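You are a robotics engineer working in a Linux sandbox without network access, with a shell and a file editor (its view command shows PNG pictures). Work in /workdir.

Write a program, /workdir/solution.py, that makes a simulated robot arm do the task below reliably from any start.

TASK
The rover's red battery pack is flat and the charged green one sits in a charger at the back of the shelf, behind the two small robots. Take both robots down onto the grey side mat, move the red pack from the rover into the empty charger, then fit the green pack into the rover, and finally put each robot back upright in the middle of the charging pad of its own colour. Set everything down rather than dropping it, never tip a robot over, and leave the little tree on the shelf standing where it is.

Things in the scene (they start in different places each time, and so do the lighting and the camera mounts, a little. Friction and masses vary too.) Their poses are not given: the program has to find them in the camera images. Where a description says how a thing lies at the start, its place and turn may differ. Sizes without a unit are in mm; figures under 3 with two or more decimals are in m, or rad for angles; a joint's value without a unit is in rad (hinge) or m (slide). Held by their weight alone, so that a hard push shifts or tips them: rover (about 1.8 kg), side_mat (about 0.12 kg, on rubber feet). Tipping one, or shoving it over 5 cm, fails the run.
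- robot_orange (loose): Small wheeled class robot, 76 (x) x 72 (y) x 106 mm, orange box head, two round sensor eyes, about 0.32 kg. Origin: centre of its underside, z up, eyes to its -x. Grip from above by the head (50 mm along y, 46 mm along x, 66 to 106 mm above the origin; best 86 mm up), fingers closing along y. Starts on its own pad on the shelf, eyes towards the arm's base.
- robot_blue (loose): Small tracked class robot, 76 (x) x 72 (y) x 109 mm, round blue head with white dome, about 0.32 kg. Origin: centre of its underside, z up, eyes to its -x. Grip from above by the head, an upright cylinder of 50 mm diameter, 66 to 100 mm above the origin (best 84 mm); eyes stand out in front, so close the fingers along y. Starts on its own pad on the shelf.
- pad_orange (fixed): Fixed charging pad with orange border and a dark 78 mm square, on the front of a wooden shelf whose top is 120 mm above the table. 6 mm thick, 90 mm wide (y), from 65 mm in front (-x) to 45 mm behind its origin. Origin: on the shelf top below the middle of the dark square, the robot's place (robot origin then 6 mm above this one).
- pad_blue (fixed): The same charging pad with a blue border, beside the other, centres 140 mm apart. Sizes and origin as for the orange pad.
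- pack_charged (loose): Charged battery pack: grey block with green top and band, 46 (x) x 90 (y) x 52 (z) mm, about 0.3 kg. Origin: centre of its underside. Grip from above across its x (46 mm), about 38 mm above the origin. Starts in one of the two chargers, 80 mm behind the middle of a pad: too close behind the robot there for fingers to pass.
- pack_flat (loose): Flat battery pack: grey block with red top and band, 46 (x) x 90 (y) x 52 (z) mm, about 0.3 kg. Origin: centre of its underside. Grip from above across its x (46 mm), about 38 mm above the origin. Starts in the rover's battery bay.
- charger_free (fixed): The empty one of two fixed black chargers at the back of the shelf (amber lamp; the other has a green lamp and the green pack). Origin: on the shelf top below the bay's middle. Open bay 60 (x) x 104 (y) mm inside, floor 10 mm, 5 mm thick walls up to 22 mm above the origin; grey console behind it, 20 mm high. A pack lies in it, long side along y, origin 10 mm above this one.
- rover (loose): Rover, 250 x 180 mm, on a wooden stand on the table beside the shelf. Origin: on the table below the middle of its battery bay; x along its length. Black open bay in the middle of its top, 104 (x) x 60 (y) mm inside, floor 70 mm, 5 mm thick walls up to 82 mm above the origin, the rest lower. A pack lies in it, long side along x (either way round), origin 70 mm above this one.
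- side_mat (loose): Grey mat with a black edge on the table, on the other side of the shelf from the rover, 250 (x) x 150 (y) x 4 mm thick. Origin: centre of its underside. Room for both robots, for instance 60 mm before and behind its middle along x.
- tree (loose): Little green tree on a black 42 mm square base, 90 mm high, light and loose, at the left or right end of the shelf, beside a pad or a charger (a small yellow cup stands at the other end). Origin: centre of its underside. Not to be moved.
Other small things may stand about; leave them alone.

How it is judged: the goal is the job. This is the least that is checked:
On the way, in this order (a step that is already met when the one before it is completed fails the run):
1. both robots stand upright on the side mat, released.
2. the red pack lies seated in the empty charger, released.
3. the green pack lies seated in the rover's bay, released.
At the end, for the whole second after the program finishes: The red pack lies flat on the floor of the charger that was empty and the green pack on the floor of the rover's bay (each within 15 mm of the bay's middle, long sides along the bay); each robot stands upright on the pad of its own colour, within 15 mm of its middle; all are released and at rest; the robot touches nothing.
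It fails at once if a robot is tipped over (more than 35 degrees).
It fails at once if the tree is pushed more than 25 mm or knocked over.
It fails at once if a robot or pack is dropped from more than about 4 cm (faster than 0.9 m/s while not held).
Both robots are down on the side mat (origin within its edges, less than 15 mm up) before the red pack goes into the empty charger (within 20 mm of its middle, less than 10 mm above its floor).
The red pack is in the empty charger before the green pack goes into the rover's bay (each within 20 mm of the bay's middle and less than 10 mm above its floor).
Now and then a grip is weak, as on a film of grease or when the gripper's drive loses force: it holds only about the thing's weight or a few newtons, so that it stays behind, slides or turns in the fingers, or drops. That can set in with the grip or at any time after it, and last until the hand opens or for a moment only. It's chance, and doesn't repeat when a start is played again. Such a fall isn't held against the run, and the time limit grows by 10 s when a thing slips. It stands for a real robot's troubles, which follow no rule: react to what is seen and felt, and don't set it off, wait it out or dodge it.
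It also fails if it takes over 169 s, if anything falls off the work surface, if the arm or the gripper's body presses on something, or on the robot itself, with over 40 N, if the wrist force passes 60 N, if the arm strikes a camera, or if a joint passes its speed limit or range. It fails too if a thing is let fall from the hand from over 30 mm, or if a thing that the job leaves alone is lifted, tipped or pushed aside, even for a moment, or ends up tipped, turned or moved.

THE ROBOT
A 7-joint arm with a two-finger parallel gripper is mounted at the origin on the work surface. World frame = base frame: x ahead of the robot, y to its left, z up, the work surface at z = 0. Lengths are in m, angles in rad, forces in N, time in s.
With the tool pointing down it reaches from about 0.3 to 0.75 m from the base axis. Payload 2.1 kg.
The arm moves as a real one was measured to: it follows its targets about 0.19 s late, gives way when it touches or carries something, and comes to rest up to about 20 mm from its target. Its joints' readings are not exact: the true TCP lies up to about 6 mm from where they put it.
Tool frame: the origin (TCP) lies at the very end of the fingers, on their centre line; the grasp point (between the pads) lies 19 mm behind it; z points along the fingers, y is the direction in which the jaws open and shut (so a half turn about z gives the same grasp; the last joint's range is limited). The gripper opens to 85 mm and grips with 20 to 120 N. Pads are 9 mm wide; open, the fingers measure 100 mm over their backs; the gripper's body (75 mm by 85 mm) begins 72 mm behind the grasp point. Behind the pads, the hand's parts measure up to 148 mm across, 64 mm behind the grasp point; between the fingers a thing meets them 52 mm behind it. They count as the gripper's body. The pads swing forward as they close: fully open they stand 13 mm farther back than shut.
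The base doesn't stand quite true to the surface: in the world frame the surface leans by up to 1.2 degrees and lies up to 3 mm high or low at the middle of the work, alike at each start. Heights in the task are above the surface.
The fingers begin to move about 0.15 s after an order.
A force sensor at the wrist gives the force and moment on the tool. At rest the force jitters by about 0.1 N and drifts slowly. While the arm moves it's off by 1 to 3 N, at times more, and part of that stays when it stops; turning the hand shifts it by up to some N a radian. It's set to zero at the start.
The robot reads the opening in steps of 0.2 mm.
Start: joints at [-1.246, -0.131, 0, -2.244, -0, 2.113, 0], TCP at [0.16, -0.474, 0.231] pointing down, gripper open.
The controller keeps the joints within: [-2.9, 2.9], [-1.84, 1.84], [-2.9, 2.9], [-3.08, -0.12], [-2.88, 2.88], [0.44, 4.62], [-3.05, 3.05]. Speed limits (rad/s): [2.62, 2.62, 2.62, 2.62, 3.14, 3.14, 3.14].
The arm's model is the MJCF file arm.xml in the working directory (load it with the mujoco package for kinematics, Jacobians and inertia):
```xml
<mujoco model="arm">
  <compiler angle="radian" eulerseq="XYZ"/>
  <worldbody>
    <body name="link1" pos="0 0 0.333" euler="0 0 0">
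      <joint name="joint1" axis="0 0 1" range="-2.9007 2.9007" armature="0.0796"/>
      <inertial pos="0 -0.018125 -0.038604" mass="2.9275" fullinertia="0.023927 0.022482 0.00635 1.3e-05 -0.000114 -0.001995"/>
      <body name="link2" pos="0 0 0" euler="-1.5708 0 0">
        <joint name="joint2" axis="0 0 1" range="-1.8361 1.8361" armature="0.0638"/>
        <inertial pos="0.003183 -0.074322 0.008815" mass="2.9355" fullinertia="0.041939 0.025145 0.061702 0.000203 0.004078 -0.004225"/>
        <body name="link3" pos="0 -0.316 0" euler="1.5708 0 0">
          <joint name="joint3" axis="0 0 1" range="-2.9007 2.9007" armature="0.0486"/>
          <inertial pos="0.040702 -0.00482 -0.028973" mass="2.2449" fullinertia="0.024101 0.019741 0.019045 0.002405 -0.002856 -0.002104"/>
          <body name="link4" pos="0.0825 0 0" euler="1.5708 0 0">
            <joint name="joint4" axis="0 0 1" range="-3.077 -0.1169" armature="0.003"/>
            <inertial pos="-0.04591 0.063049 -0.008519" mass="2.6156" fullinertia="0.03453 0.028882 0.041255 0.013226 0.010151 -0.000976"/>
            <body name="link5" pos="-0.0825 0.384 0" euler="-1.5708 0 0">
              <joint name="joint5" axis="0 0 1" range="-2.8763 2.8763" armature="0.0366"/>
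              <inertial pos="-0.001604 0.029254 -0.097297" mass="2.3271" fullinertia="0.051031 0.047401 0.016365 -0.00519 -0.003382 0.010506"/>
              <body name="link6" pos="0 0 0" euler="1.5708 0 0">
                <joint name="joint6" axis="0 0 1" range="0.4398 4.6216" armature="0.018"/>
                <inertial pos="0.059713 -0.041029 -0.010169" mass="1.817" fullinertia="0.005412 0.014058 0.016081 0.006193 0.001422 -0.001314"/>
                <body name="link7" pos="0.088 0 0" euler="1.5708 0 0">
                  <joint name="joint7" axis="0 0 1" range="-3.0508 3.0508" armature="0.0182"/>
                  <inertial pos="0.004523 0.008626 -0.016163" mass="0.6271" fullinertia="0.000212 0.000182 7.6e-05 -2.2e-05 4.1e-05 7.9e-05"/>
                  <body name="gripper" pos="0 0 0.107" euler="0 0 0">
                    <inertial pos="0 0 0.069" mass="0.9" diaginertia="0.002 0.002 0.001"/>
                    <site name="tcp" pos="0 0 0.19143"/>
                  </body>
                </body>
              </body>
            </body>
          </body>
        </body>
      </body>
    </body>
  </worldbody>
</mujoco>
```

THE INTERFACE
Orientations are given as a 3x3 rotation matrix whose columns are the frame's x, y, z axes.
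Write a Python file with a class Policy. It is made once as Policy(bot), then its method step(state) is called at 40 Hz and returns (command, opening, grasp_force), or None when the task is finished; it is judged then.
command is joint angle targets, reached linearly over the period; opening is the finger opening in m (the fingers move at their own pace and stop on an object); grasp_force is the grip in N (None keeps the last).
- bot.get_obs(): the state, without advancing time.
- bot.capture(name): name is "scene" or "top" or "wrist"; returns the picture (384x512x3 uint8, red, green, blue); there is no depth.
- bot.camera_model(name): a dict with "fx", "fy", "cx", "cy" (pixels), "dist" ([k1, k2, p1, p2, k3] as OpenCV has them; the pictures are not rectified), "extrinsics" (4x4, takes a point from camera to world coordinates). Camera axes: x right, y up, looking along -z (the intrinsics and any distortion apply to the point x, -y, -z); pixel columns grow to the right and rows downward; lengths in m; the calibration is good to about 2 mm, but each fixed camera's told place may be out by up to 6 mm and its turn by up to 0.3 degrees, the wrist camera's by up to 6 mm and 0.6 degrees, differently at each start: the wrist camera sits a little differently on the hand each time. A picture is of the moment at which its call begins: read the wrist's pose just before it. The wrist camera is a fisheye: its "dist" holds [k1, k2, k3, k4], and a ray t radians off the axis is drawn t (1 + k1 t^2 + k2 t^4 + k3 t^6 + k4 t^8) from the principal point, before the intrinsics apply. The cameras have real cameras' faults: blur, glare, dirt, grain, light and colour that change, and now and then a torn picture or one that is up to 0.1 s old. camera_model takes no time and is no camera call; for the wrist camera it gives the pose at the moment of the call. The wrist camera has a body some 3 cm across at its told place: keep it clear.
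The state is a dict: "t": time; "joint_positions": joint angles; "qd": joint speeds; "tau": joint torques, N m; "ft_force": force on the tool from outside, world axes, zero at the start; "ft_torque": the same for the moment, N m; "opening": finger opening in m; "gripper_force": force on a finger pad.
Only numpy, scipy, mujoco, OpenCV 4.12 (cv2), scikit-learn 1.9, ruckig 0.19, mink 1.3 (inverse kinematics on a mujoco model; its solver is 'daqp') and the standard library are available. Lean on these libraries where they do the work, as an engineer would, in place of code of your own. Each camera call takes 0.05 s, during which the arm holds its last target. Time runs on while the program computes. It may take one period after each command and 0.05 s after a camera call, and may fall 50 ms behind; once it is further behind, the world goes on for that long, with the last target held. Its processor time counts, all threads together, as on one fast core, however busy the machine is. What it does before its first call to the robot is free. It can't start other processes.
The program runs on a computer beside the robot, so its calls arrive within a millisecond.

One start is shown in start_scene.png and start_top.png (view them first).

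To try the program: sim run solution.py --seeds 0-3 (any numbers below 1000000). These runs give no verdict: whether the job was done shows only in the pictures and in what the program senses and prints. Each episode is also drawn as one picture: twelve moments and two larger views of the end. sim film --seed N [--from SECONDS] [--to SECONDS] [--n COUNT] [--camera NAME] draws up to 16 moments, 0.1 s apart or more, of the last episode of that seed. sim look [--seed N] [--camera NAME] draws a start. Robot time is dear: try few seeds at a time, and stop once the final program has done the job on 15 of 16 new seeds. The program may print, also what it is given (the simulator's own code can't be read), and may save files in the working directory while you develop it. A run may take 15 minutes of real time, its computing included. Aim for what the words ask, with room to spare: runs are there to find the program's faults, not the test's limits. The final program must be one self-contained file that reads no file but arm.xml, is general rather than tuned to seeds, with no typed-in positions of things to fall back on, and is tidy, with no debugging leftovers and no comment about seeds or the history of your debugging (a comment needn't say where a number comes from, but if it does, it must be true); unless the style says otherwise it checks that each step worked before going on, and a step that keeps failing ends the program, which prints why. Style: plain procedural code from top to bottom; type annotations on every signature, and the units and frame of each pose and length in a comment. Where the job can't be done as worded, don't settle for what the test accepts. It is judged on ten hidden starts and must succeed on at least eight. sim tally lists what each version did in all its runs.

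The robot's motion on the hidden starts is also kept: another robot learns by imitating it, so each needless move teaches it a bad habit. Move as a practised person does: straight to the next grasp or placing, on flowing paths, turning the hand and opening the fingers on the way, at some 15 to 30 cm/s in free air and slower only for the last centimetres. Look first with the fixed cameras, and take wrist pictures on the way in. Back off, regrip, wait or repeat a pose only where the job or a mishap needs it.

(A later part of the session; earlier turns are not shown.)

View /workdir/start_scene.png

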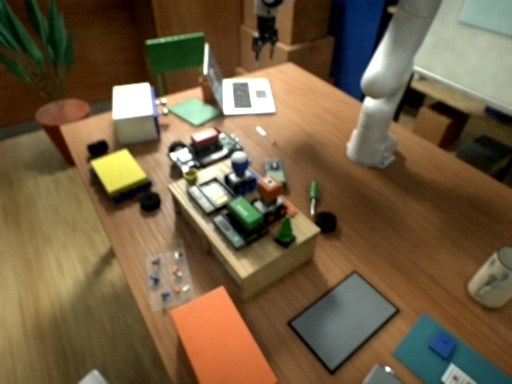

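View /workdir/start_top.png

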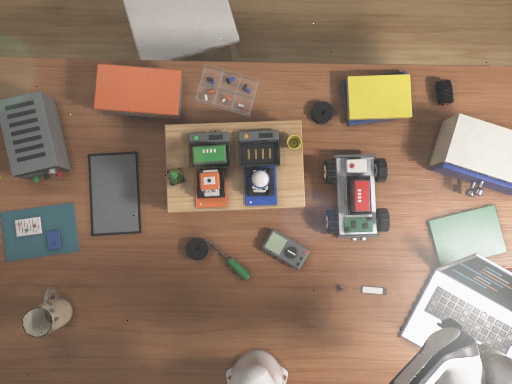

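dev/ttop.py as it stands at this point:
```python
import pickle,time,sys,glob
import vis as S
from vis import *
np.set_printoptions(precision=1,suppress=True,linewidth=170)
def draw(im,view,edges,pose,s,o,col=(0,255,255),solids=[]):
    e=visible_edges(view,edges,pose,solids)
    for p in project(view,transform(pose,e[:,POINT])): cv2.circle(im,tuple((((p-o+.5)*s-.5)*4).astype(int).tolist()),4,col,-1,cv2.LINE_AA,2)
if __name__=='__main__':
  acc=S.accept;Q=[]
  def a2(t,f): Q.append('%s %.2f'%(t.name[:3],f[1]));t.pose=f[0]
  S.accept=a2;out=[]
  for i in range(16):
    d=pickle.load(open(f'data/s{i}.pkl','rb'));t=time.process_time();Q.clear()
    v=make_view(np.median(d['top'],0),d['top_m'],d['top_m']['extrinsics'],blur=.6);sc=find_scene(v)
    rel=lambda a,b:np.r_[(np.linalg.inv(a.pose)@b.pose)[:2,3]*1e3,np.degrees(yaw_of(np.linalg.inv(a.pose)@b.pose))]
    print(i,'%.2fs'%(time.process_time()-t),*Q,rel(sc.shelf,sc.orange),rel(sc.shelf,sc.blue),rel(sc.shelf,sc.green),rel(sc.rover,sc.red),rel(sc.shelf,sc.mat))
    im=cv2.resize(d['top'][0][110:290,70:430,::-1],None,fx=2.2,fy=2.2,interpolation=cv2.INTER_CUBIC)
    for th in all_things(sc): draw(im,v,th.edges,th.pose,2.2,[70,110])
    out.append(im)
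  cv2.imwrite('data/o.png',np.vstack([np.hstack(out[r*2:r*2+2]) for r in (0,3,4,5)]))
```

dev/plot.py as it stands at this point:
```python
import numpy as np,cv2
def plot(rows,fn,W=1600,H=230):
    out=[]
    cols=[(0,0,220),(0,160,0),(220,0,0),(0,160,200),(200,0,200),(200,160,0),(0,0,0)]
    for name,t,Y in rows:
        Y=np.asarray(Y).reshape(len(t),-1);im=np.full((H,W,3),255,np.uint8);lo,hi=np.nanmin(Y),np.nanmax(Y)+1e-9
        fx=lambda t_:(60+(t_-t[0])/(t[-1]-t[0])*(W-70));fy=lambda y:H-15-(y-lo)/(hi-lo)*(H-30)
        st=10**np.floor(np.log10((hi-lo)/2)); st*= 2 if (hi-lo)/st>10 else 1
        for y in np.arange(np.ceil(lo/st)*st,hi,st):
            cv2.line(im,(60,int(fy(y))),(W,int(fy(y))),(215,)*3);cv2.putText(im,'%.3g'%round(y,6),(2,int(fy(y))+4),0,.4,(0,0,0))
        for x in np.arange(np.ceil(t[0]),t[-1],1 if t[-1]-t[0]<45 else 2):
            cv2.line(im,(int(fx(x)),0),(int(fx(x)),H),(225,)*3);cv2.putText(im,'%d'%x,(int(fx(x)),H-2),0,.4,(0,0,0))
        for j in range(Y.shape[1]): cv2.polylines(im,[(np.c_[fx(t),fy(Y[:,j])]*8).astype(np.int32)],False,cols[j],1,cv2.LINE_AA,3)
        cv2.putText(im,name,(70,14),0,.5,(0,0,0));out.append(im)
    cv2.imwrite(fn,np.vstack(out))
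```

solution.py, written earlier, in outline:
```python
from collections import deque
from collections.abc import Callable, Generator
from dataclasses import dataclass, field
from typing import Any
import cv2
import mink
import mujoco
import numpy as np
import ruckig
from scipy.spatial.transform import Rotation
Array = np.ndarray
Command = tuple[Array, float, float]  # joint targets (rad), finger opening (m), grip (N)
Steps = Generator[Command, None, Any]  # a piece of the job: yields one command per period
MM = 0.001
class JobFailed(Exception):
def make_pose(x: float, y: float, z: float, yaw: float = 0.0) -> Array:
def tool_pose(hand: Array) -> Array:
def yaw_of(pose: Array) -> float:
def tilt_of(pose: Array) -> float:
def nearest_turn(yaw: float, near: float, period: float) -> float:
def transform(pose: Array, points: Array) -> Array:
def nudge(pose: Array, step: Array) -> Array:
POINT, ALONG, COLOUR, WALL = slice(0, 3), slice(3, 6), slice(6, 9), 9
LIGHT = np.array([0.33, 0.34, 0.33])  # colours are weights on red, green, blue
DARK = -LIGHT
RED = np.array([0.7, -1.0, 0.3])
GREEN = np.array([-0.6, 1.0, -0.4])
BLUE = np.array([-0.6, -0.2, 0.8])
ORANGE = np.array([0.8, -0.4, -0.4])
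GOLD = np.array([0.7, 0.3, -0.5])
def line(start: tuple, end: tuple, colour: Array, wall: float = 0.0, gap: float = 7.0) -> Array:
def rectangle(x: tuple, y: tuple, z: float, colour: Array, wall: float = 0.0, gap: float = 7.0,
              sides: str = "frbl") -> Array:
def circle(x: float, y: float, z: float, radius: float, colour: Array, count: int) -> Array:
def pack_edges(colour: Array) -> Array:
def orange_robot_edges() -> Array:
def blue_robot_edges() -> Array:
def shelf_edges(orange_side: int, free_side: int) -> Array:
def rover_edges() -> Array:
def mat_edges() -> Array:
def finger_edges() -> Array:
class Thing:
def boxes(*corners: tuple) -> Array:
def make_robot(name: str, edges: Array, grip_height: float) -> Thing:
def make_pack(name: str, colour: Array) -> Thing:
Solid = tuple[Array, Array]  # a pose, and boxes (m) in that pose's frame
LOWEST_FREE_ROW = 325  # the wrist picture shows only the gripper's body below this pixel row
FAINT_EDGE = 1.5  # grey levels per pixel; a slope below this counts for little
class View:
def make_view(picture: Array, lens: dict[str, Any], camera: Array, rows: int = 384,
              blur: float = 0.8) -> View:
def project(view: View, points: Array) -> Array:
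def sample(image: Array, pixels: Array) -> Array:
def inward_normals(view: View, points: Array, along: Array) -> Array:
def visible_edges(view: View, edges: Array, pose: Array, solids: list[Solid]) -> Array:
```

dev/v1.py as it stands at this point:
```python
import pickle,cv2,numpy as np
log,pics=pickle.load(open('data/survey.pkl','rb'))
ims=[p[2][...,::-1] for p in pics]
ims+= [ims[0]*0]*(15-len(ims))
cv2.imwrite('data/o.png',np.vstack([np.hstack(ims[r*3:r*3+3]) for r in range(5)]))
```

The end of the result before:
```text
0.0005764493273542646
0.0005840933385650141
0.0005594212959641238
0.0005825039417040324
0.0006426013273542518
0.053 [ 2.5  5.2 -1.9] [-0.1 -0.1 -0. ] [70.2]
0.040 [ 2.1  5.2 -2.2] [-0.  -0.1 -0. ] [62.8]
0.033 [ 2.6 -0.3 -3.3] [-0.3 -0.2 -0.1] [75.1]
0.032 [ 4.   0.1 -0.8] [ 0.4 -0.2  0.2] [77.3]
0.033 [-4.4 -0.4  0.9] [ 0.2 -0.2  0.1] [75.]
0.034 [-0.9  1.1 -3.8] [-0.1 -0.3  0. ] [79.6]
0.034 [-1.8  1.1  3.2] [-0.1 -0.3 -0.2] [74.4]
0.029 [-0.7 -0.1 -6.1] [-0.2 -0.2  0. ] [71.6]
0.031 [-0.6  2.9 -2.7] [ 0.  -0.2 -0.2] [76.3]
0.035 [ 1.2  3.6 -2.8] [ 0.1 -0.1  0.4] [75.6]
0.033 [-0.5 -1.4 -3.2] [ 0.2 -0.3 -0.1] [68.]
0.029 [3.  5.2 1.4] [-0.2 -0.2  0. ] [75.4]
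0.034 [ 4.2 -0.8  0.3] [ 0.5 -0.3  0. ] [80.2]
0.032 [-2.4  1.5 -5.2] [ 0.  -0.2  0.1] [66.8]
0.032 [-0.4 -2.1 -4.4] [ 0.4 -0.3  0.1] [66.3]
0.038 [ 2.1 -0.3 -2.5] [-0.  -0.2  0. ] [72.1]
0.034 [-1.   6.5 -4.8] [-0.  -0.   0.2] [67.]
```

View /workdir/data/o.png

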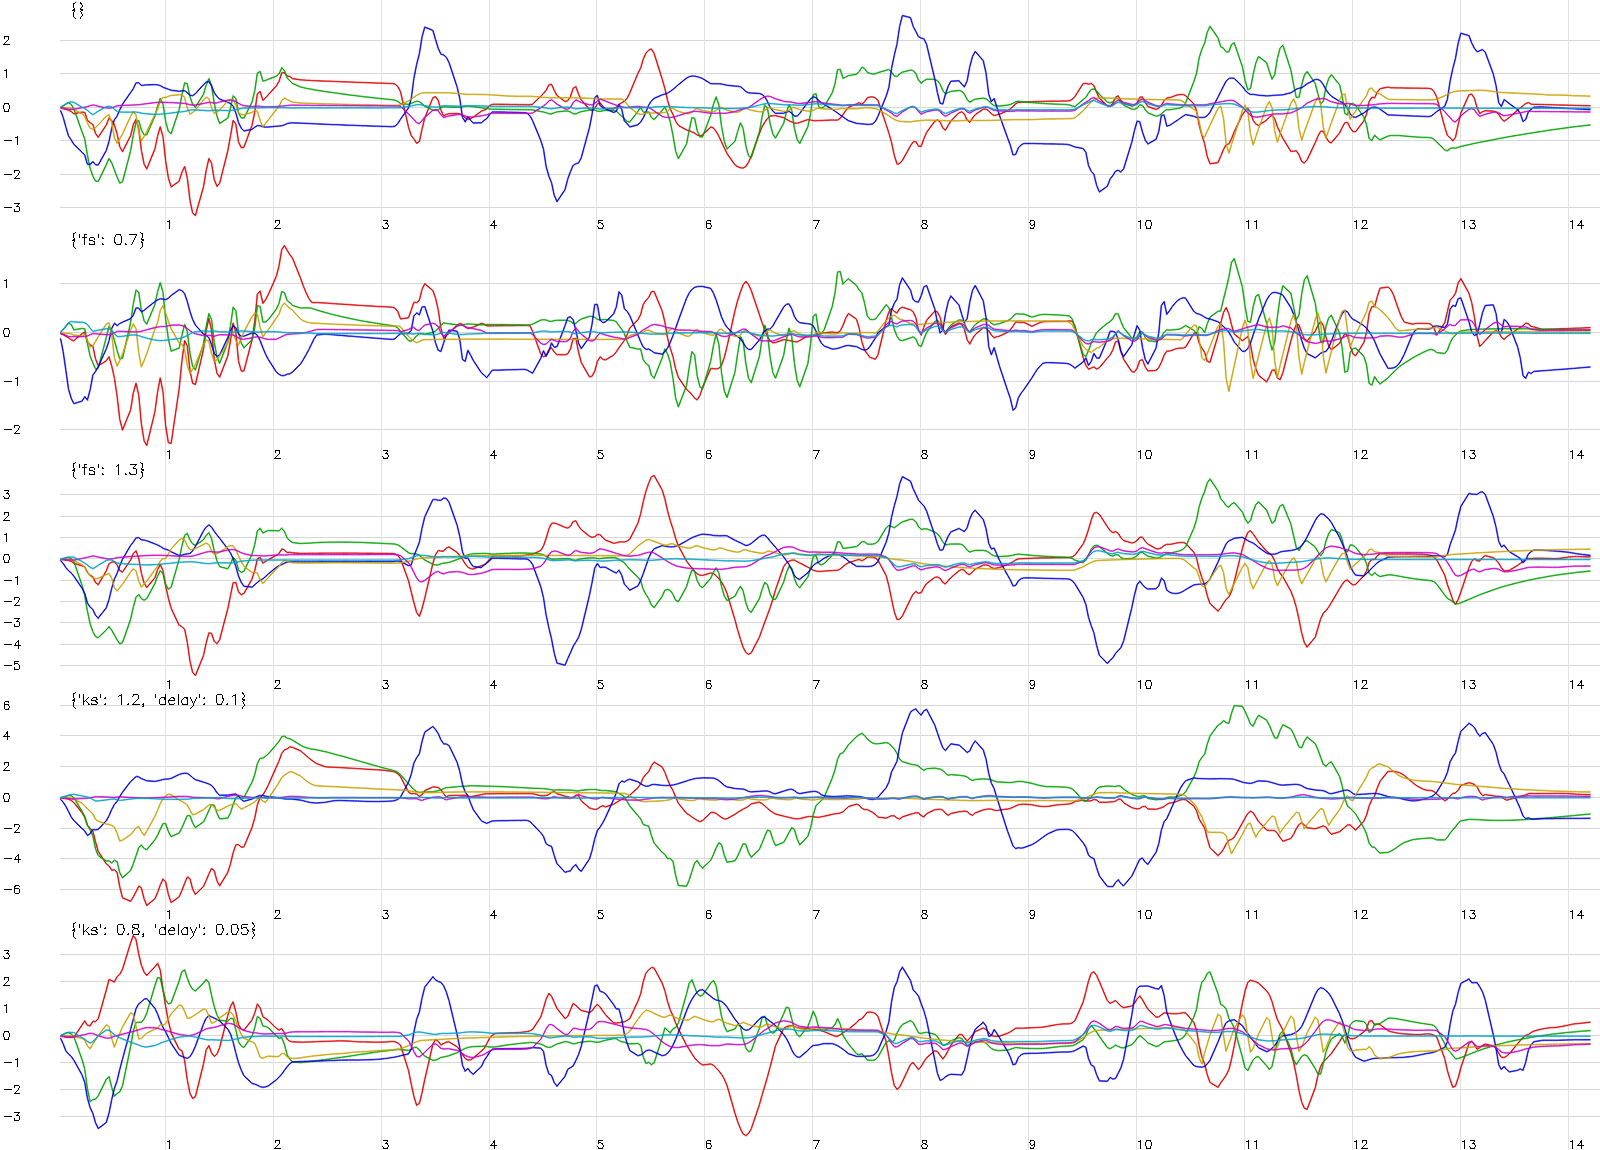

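```bash
cd /workdir; cat > dev/wrap_tail.py <<'E'


# ---- development logging
import pickle as _pk, time as _tm
_L=dict(steps=[],pics=[],fits=[],top=[]);_A={}
_fit=fit;_see=see;_make_arm=make_arm;_find=find_scene
def make_arm(bot):
    _A['arm']=_make_arm(bot);return _A['arm']
def fit(view,edges,prior,spread,solids):
    r=_fit(view,edges,prior,spread,solids);_A['last']=(prior,spread,r,solids);return r
def see(arm,scene,view,tool,thing,prior,spread):
    r=_see(arm,scene,view,tool,thing,prior,spread)
    _L['sides']=(scene.orange_side,scene.free_side)
    _L['fits'].append(dict(pic=len(_L['pics'])-1,name=thing.name,held=thing is arm.held,camera=view.camera,tool=tool,prior=prior,spread=spread,pose=_A['last'][2][0],score=_A['last'][2][1],solids=_A['last'][3]))
    return r
class _Bot:
    def __init__(s,b): s.b=b;s.get_obs=b.get_obs;s.camera_model=b.camera_model
    def capture(s,n):
        o=s.b.get_obs();im=s.b.capture(n)
        _L['pics' if n=='wrist' else 'top'].append((o,im,s.b.camera_model(n)));return im
_P=Policy
class Policy(_P):
    def __init__(s,bot):
        _P.__init__(s,_Bot(bot));s.id='%05d'%(abs(bot.camera_model('top')['extrinsics'][:2,3].sum())*1e7%1e5);print('log',s.id);s.saved=0
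    def save(s):
        _pk.dump(_L,open(f'data/run_{s.id}.pkl','wb'))
    def step(s,st):
        try: r=_P.step(s,st)
        except Exception: s.save();raise
        a=_A.get('arm')
        if r is not None:
            _L['steps'].append((a.state,r,reference(a),a.held is not None))
            if abs(st['ft_force']).max()>35 and st['t']>s.saved+2: s.saved=st['t'];s.save()
        else: s.save()
        return r
E
cat > dev/go.sh <<'E'
cd /workdir; cat solution.py dev/wrap_tail.py $2 > dev/logged.py; sim run dev/logged.py --seeds $1
E
time bash dev/go.sh 1
```

```text
seed 1: ran (35.03 s, 0.63 s of it while the program computed)
  peaks (forces smoothed over 0.04 s; joint_speed as a share of its limit): {'wrist_N': 14.31, 'joint_speed': 0.58}
  printed:
    log 27753
       contact True [-0.10042555 -0.82829185 -3.18667164]
       placed [-3.27356163 -1.45152684 -2.01363517] 0.05153537211856473 0.05575262487231379
      9.7 s: the blue robot is on the mat.
       contact True [-0.0433098  -0.96392177  2.61797506]
       placed [ 6.68924469 -0.60486915  0.96146131] -0.09089428255742567 0.1426039585761539
     18.2 s: the orange robot is on the mat.
       contact True [ 0.31622448 -0.30884457  6.72925024]
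       placed [ 0.8150568   1.32682699 -0.91026816] 0.32712471937720283 0.11231159415210383
     27.2 s: the red pack is in the empty charger.
       contact True [-0.15880538  1.32194957  8.0562504 ]
    Stopped at 33.7 s: it did not come down on the floor of its place.
seed 1 drawn, picture: /workdir/pics/film_18_1.png
1 run

real	1m45.069s
user	0m0.056s
sys	0m0.011s
```

```bash
cd /workdir; cat > dev/an.py <<'E'
import sys;sys.path.insert(0,'.')
import pickle
from solution import *
from ttop import draw
from plot import plot
def load(i): return pickle.load(open(f'data/run_{i}.pkl','rb'))
def edges_of(L,n): return {'shelf':lambda:shelf_edges(*L['sides']),'rover':rover_edges,'mat':mat_edges,'orange robot':orange_robot_edges,'blue robot':blue_robot_edges,'red pack':lambda:pack_edges(RED),'green pack':lambda:pack_edges(GREEN)}[n]()
def table(L,a=0,b=999):
    for f in L['fits']:
        o=L['pics'][f['pic']][0]
        if not a<=o['t']<=b: continue
        P=f['pose'] if not f['held'] else np.diag([1,-1,-1,1.])@np.linalg.inv(f['tool'])@f['pose']
        print('%3d %5.2f v%.2f %-6s%s %.2f'%(f['pic'],o['t'],abs(o['qd'][:6]).max(),f['name'][:6],'H' if f['held'] else ' ',f['score']),P[:3,3]*1e3,np.degrees(np.r_[P[:2,2],yaw_of(P)]))
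def sheet(L,ids,fn,s=1.5,n=2):
    out=[]
    for i in ids:
        o,im,m=L['pics'][i];big=cv2.resize(im[...,::-1],None,fx=s,fy=s,interpolation=cv2.INTER_CUBIC)
        for f in L['fits']:
            if f['pic']==i: draw(big,make_view(im,m,f['camera'],325),edges_of(L,f['name']),f['pose'],s,[0,0],(0,255,255) if f['score']>GOOD_FIT else (255,0,255),f['solids'])
        cv2.putText(big,'%d t=%.2f'%(i,o['t']),(5,20),0,.6,(255,255,255),2);out.append(big)
    out+=[out[0]*0]*(-len(out)%n);cv2.imwrite(fn,np.vstack([np.hstack(out[r:r+n]) for r in range(0,len(out),n)]))
def curves(L,fn,a=0,b=999):
    S=[s for s in L['steps'] if a<=s[0]['t']<=b];t=np.array([s[0]['t'] for s in S]);P=np.array([sensed_tool(s[0])[:3,3] for s in S]);R=np.array([s[2] for s in S])
    e=P-np.stack([np.interp(t-.095,t,R[:,j]) for j in range(3)],1);g=lambda k:np.array([s[0][k] for s in S])
    plot([('z',t,P[:,2]),('speed xy, z',t,np.c_[np.linalg.norm(np.gradient(P[:,:2],t,axis=0),axis=1),np.gradient(P[:,2],t)]),('err',t,e*1e3),('F',t,g('ft_force')),('open, grip',t,np.c_[g('opening')*1e3,g('gripper_force')])],fn)
if __name__=='__main__':
    L=load(sys.argv[1]);a,b=map(float,sys.argv[2:4]) if len(sys.argv)>2 else (0,999);table(L,a,b);curves(L,'data/o.png',a,b)
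E
python dev/an.py 27753
```

View /workdir/data/o.png

```text
 11  2.97 v0.54 shelf   0.66 [466.9  48.1 121.2] [0.2 0.2 4.2]
 11  2.97 v0.54 blue r  0.66 [473.  -22.4 127.3] [0.2 0.2 4.2]
 12  3.17 v0.35 shelf   0.80 [467.5  48.6 120.2] [0.2 0.6 4.1]
 12  3.17 v0.35 blue r  0.73 [474.7 -20.7 126.8] [0.2 0.5 4.1]
 13  3.37 v0.10 shelf   0.82 [467.   48.3 120.6] [0.3 0.4 4. ]
 13  3.37 v0.10 blue r  0.83 [475.2 -20.2 125.9] [0.3 0.3 3.9]
 14  3.57 v0.09 shelf   0.83 [466.9  48.4 120.4] [0.2 0.6 4. ]
 14  3.57 v0.09 blue r  0.83 [475.5 -20.3 125.2] [0.3 0.6 3.9]
 15  5.09 v0.03 blue rH 0.73 [  0.4  -0.8 -67.8] [ 0.3  0.8 -0. ]
 16  5.29 v0.02 blue rH 0.74 [  1.1  -0.8 -68. ] [-0.1  0.8 -0. ]
 17  5.49 v0.42 blue rH 0.74 [  1.4  -0.6 -68.2] [-0.2  0.7 -0. ]
 18  5.69 v0.62 blue rH 0.74 [  1.6  -0.5 -68.3] [-0.3  0.7  0. ]
 19  5.89 v0.41 blue rH 0.76 [  1.7  -0.4 -68.5] [-0.3  0.6  0. ]
 20  6.09 v0.15 blue rH 0.76 [  1.9  -0.4 -68.5] [-0.4  0.6  0. ]
 21  6.29 v0.36 blue rH 0.75 [  2.1  -0.3 -68.5] [-0.5  0.6  0. ]
 22  6.49 v0.53 blue rH 0.76 [  2.2  -0.3 -68.5] [-0.6  0.6  0. ]
 23  6.69 v0.51 blue rH 0.75 [  2.5  -0.2 -68.6] [-0.7  0.5  0. ]
 24  6.89 v0.46 blue rH 0.75 [  2.6  -0.2 -68.8] [-0.7  0.5  0. ]
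 25  7.09 v0.41 blue rH 0.75 [  2.7  -0.1 -68.9] [-0.8  0.5  0. ]
 25  7.09 v0.41 mat     0.77 [ 440.6 -342.1    4.8] [0.  0.1 4.9]
 26  7.29 v0.32 blue rH 0.76 [  2.7  -0.2 -68.9] [-0.8  0.6  0. ]
 26  7.29 v0.32 mat     0.84 [ 440.3 -341.5    2.6] [0.  0.1 4.9]
 27  7.49 v0.53 blue rH 0.77 [  2.7  -0.2 -69. ] [-0.7  0.6  0. ]
 27  7.49 v0.53 mat     0.87 [ 440.3 -340.6    2.3] [-0.1  0.1  4.8]
 28  7.69 v0.48 blue rH 0.78 [  2.9  -0.2 -69. ] [-0.9  0.6  0.1]
 28  7.69 v0.48 mat     0.87 [ 440.2 -340.     1.8] [-0.1  0.1  4.7]
 29  9.72 v0.00 mat     0.87 [ 441.1 -337.9    2.6] [0.2 0.1 4.7]
 29  9.72 v0.00 blue r  0.77 [ 497.8 -334.7    4.3] [0.3 0.1 4.7]
 30 11.77 v0.56 shelf   0.71 [466.9  49.3 122.4] [0.6 0.6 4. ]
 30 11.77 v0.56 orange  0.61 [462.9 117.6 127.1] [0.6 0.6 4.1]
 31 11.97 v0.41 shelf   0.78 [467.3  48.9 121.8] [0.4 0.6 3.9]
 31 11.97 v0.41 orange  0.67 [463.2 118.  126.9] [0.4 0.5 0.9]
 32 12.17 v0.22 shelf   0.81 [467.7  48.8 121.1] [0.1 0.5 3.9]
 32 12.17 v0.22 orange  0.72 [464.3 119.6 126.1] [0.1 0.5 2.4]
 33 13.64 v0.01 orangeH 0.79 [ -2.2  -1.1 -68.4] [ 1.2  0.6 -0.5]
 34 13.84 v0.02 orangeH 0.78 [ -3.4  -1.2 -68.1] [ 1.8  0.6 -0.8]
 35 14.04 v0.42 orangeH 0.78 [ -4.4  -1.5 -68.3] [ 2.4  0.8 -0.7]
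 36 14.24 v0.61 orangeH 0.76 [ -5.   -1.9 -68.4] [ 2.8  1.  -0.8]
 37 14.44 v0.41 orangeH 0.76 [ -6.   -2.  -67.9] [ 3.2  1.1 -0.9]
 38 14.64 v0.58 orangeH 0.78 [ -6.6  -2.1 -67.5] [ 3.4  1.1 -0.8]
 39 14.84 v0.61 orangeH 0.79 [ -6.9  -2.  -67.3] [ 3.5  1.1 -0.7]
 40 15.04 v0.61 orangeH 0.80 [ -6.6  -1.6 -67.1] [ 3.3  0.9 -0.4]
 41 15.24 v0.60 orangeH 0.80 [ -6.4  -1.3 -67.4] [ 3.3  0.8 -0.3]
 42 15.44 v0.57 orangeH 0.80 [ -6.3  -1.1 -67.6] [ 3.2  0.6 -0.5]
 43 15.64 v0.53 orangeH 0.79 [ -6.7  -0.8 -67.4] [ 3.4  0.5 -0.4]
 44 15.84 v0.46 orangeH 0.79 [ -7.   -1.1 -67.4] [ 3.6  0.6 -0.7]
 44 15.84 v0.46 mat     0.77 [ 440.1 -341.5    4.8] [0.  0.  4.6]
 45 16.04 v0.53 orangeH 0.80 [ -7.1  -1.2 -67.6] [ 3.7  0.7 -0.6]
 45 16.04 v0.53 mat     0.84 [ 439.8 -340.5    3.1] [ 0.  -0.   4.8]
 46 16.24 v0.59 orangeH 0.79 [ -7.3  -1.6 -67.6] [ 3.8  0.9 -0.9]
 46 16.24 v0.59 mat     0.88 [ 439.8 -339.7    2.5] [-0.   0.   4.7]
 47 18.17 v0.01 mat     0.86 [ 440.5 -337.7    3.3] [0.1 0.  4.7]
 47 18.17 v0.01 orange  0.81 [ 387.4 -342.7    8.4] [0.2 0.1 4.6]
 48 21.52 v0.62 rover   0.59 [448.1 398.3  -3.4] [-0.  -0.1  1.9]
 48 21.52 v0.62 red pa  0.77 [456.2 398.6  66.3] [ 0.1 -0.1  0.2]
 49 21.72 v0.50 rover   0.54 [449.  402.  -12.3] [-0.  -0.   1.7]
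 49 21.72 v0.50 red pa  0.84 [458.5 402.6  59. ] [-0.1 -0.   0.5]
 50 21.92 v0.40 rover   0.57 [451.5 403.7  -8.2] [-0.  -0.   1.7]
 50 21.92 v0.40 red pa  0.87 [456.7 404.2  60.7] [-0.   0.   0.7]
 51 22.12 v0.32 rover   0.66 [456.6 400.3  -0.8] [ 0. -0.  2.]
 51 22.12 v0.32 red pa  0.89 [455.4 400.9  66.6] [-0. -0.  1.]
 52 22.32 v0.08 rover   0.62 [446.5 400.2  -0.9] [-0.  -0.1  2.2]
 52 22.32 v0.08 red pa  0.89 [455.3 401.4  65.6] [-0.1 -0.   1.1]
 53 23.79 v0.03 red paH 0.87 [  1.2   0.  -20. ] [-1.8  0.6  0. ]
 54 23.99 v0.02 red paH 0.88 [  2.3  -0.5 -19.7] [-2.8  1.2 -0.1]
 55 24.19 v0.33 red paH 0.87 [  2.9  -0.9 -19.2] [-3.6  1.7 -0.1]
 56 24.39 v0.53 red paH 0.87 [  3.2  -1.3 -19.1] [-3.9  2.2 -0.1]
 57 24.59 v0.52 red paH 0.87 [  3.4  -1.7 -19. ] [-4.1  2.6 -0.1]
 58 24.79 v0.42 red paH 0.86 [  3.4  -2.  -19. ] [-4.2  3.   0. ]
 59 24.99 v0.31 red paH 0.86 [  3.3  -2.3 -19. ] [-4.   3.3 -0. ]
 60 25.19 v0.36 red paH 0.85 [  3.4  -2.6 -18.9] [-4.1  3.7 -0. ]
 61 25.39 v0.38 red paH 0.84 [  3.3  -2.9 -18.7] [-4.1  4.  -0.2]
 62 25.59 v0.39 red paH 0.84 [  3.2  -3.2 -18.6] [-4.1  4.3 -0.3]
 63 25.79 v0.40 red paH 0.85 [  3.2  -3.4 -18.4] [-4.   4.6 -0.2]
 63 25.79 v0.40 shelf   0.66 [467.2  51.7 120. ] [-0.3  0.2  3.9]
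 64 25.99 v0.34 red paH 0.85 [  3.1  -3.6 -18.2] [-4.   4.9 -0.2]
 64 25.99 v0.34 shelf   0.67 [468.2  48.9 119.9] [0.1 0.1 4.3]
 65 26.19 v0.15 red paH 0.84 [  3.2  -3.8 -18.2] [-4.   5.2 -0.2]
 65 26.19 v0.15 shelf   0.79 [473.4  40.5 120.6] [ 0.  -0.1  6.2]
 66 27.24 v0.00 shelf   0.76 [466.8  51.  121.4] [-0.2  0.3  4. ]
 66 27.24 v0.00 red pa  0.82 [540.2 127.3 130.5] [-0.3  0.4 94.4]
 67 28.17 v0.37 shelf   0.78 [467.   50.  121.4] [0.2 0.3 4. ]
 67 28.17 v0.37 green   0.71 [552.6 -12.2 132.2] [  0.2   0.3 -87.4]
 68 28.37 v0.36 shelf   0.79 [466.6  49.9 121.8] [-0.1  0.1  4.1]
 68 28.37 v0.36 green   0.72 [552.7 -14.6 132.4] [ -0.1   0.1 -87.4]
 69 28.57 v0.23 shelf   0.82 [466.4  50.3 122. ] [ 0.1 -0.2  3.9]
 69 28.57 v0.23 green   0.82 [553.1 -11.5 129. ] [  0.1  -0.1 -87.5]
 70 29.92 v0.02 green H 0.78 [  4.   -0.4 -22.7] [ -0.9   0.9 179.5]
 71 30.12 v0.02 green H 0.79 [  4.9  -1.1 -22.8] [ -1.7   1.7 179.3]
 72 30.32 v0.38 green H 0.79 [  5.2  -1.5 -22.6] [ -2.1   2.2 179.2]
 73 30.52 v0.54 green H 0.80 [  5.2  -1.7 -22.6] [ -2.2   2.4 179.2]
 74 30.72 v0.34 green H 0.81 [  5.2  -1.7 -22.4] [ -2.2   2.5 179.3]
 75 30.92 v0.48 green H 0.83 [  5.1  -1.9 -22.4] [ -2.2   2.7 179.2]
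 76 31.12 v0.50 green H 0.81 [  4.9  -2.4 -21.9] [ -2.3   3.2 179.2]
 77 31.32 v0.50 green H 0.80 [  4.8  -2.5 -21.8] [ -2.3   3.4 179.2]
 78 31.52 v0.48 green H 0.80 [  4.7  -2.7 -21.9] [ -2.2   3.5 179.2]
 79 31.72 v0.46 green H 0.81 [  4.8  -2.5 -22.1] [ -2.1   3.3 179.1]
 80 31.92 v0.44 green H 0.82 [  4.8  -2.2 -22.4] [ -1.9   3.  179.4]
 80 31.92 v0.44 rover   0.62 [452.4 412.8  -2.3] [-0.  0.  1.]
 81 32.12 v0.32 green H 0.83 [  4.7  -2.3 -22.1] [ -2.    3.  179.4]
 81 32.12 v0.32 rover   0.62 [449.  405.5 -15.6] [-0.1  0.   2.3]
 82 32.32 v0.46 green H 0.84 [  4.5  -2.3 -21.9] [ -2.    3.  179.4]
 82 32.32 v0.46 rover   0.67 [447.9 399.7  -1.6] [0.  0.  1.9]
 83 32.52 v0.56 green H 0.86 [  4.2  -2.4 -21.5] [ -1.9   3.  179.3]
 83 32.52 v0.56 rover   0.69 [446.9 399.8   0.1] [ 0.  -0.   2.2]
```

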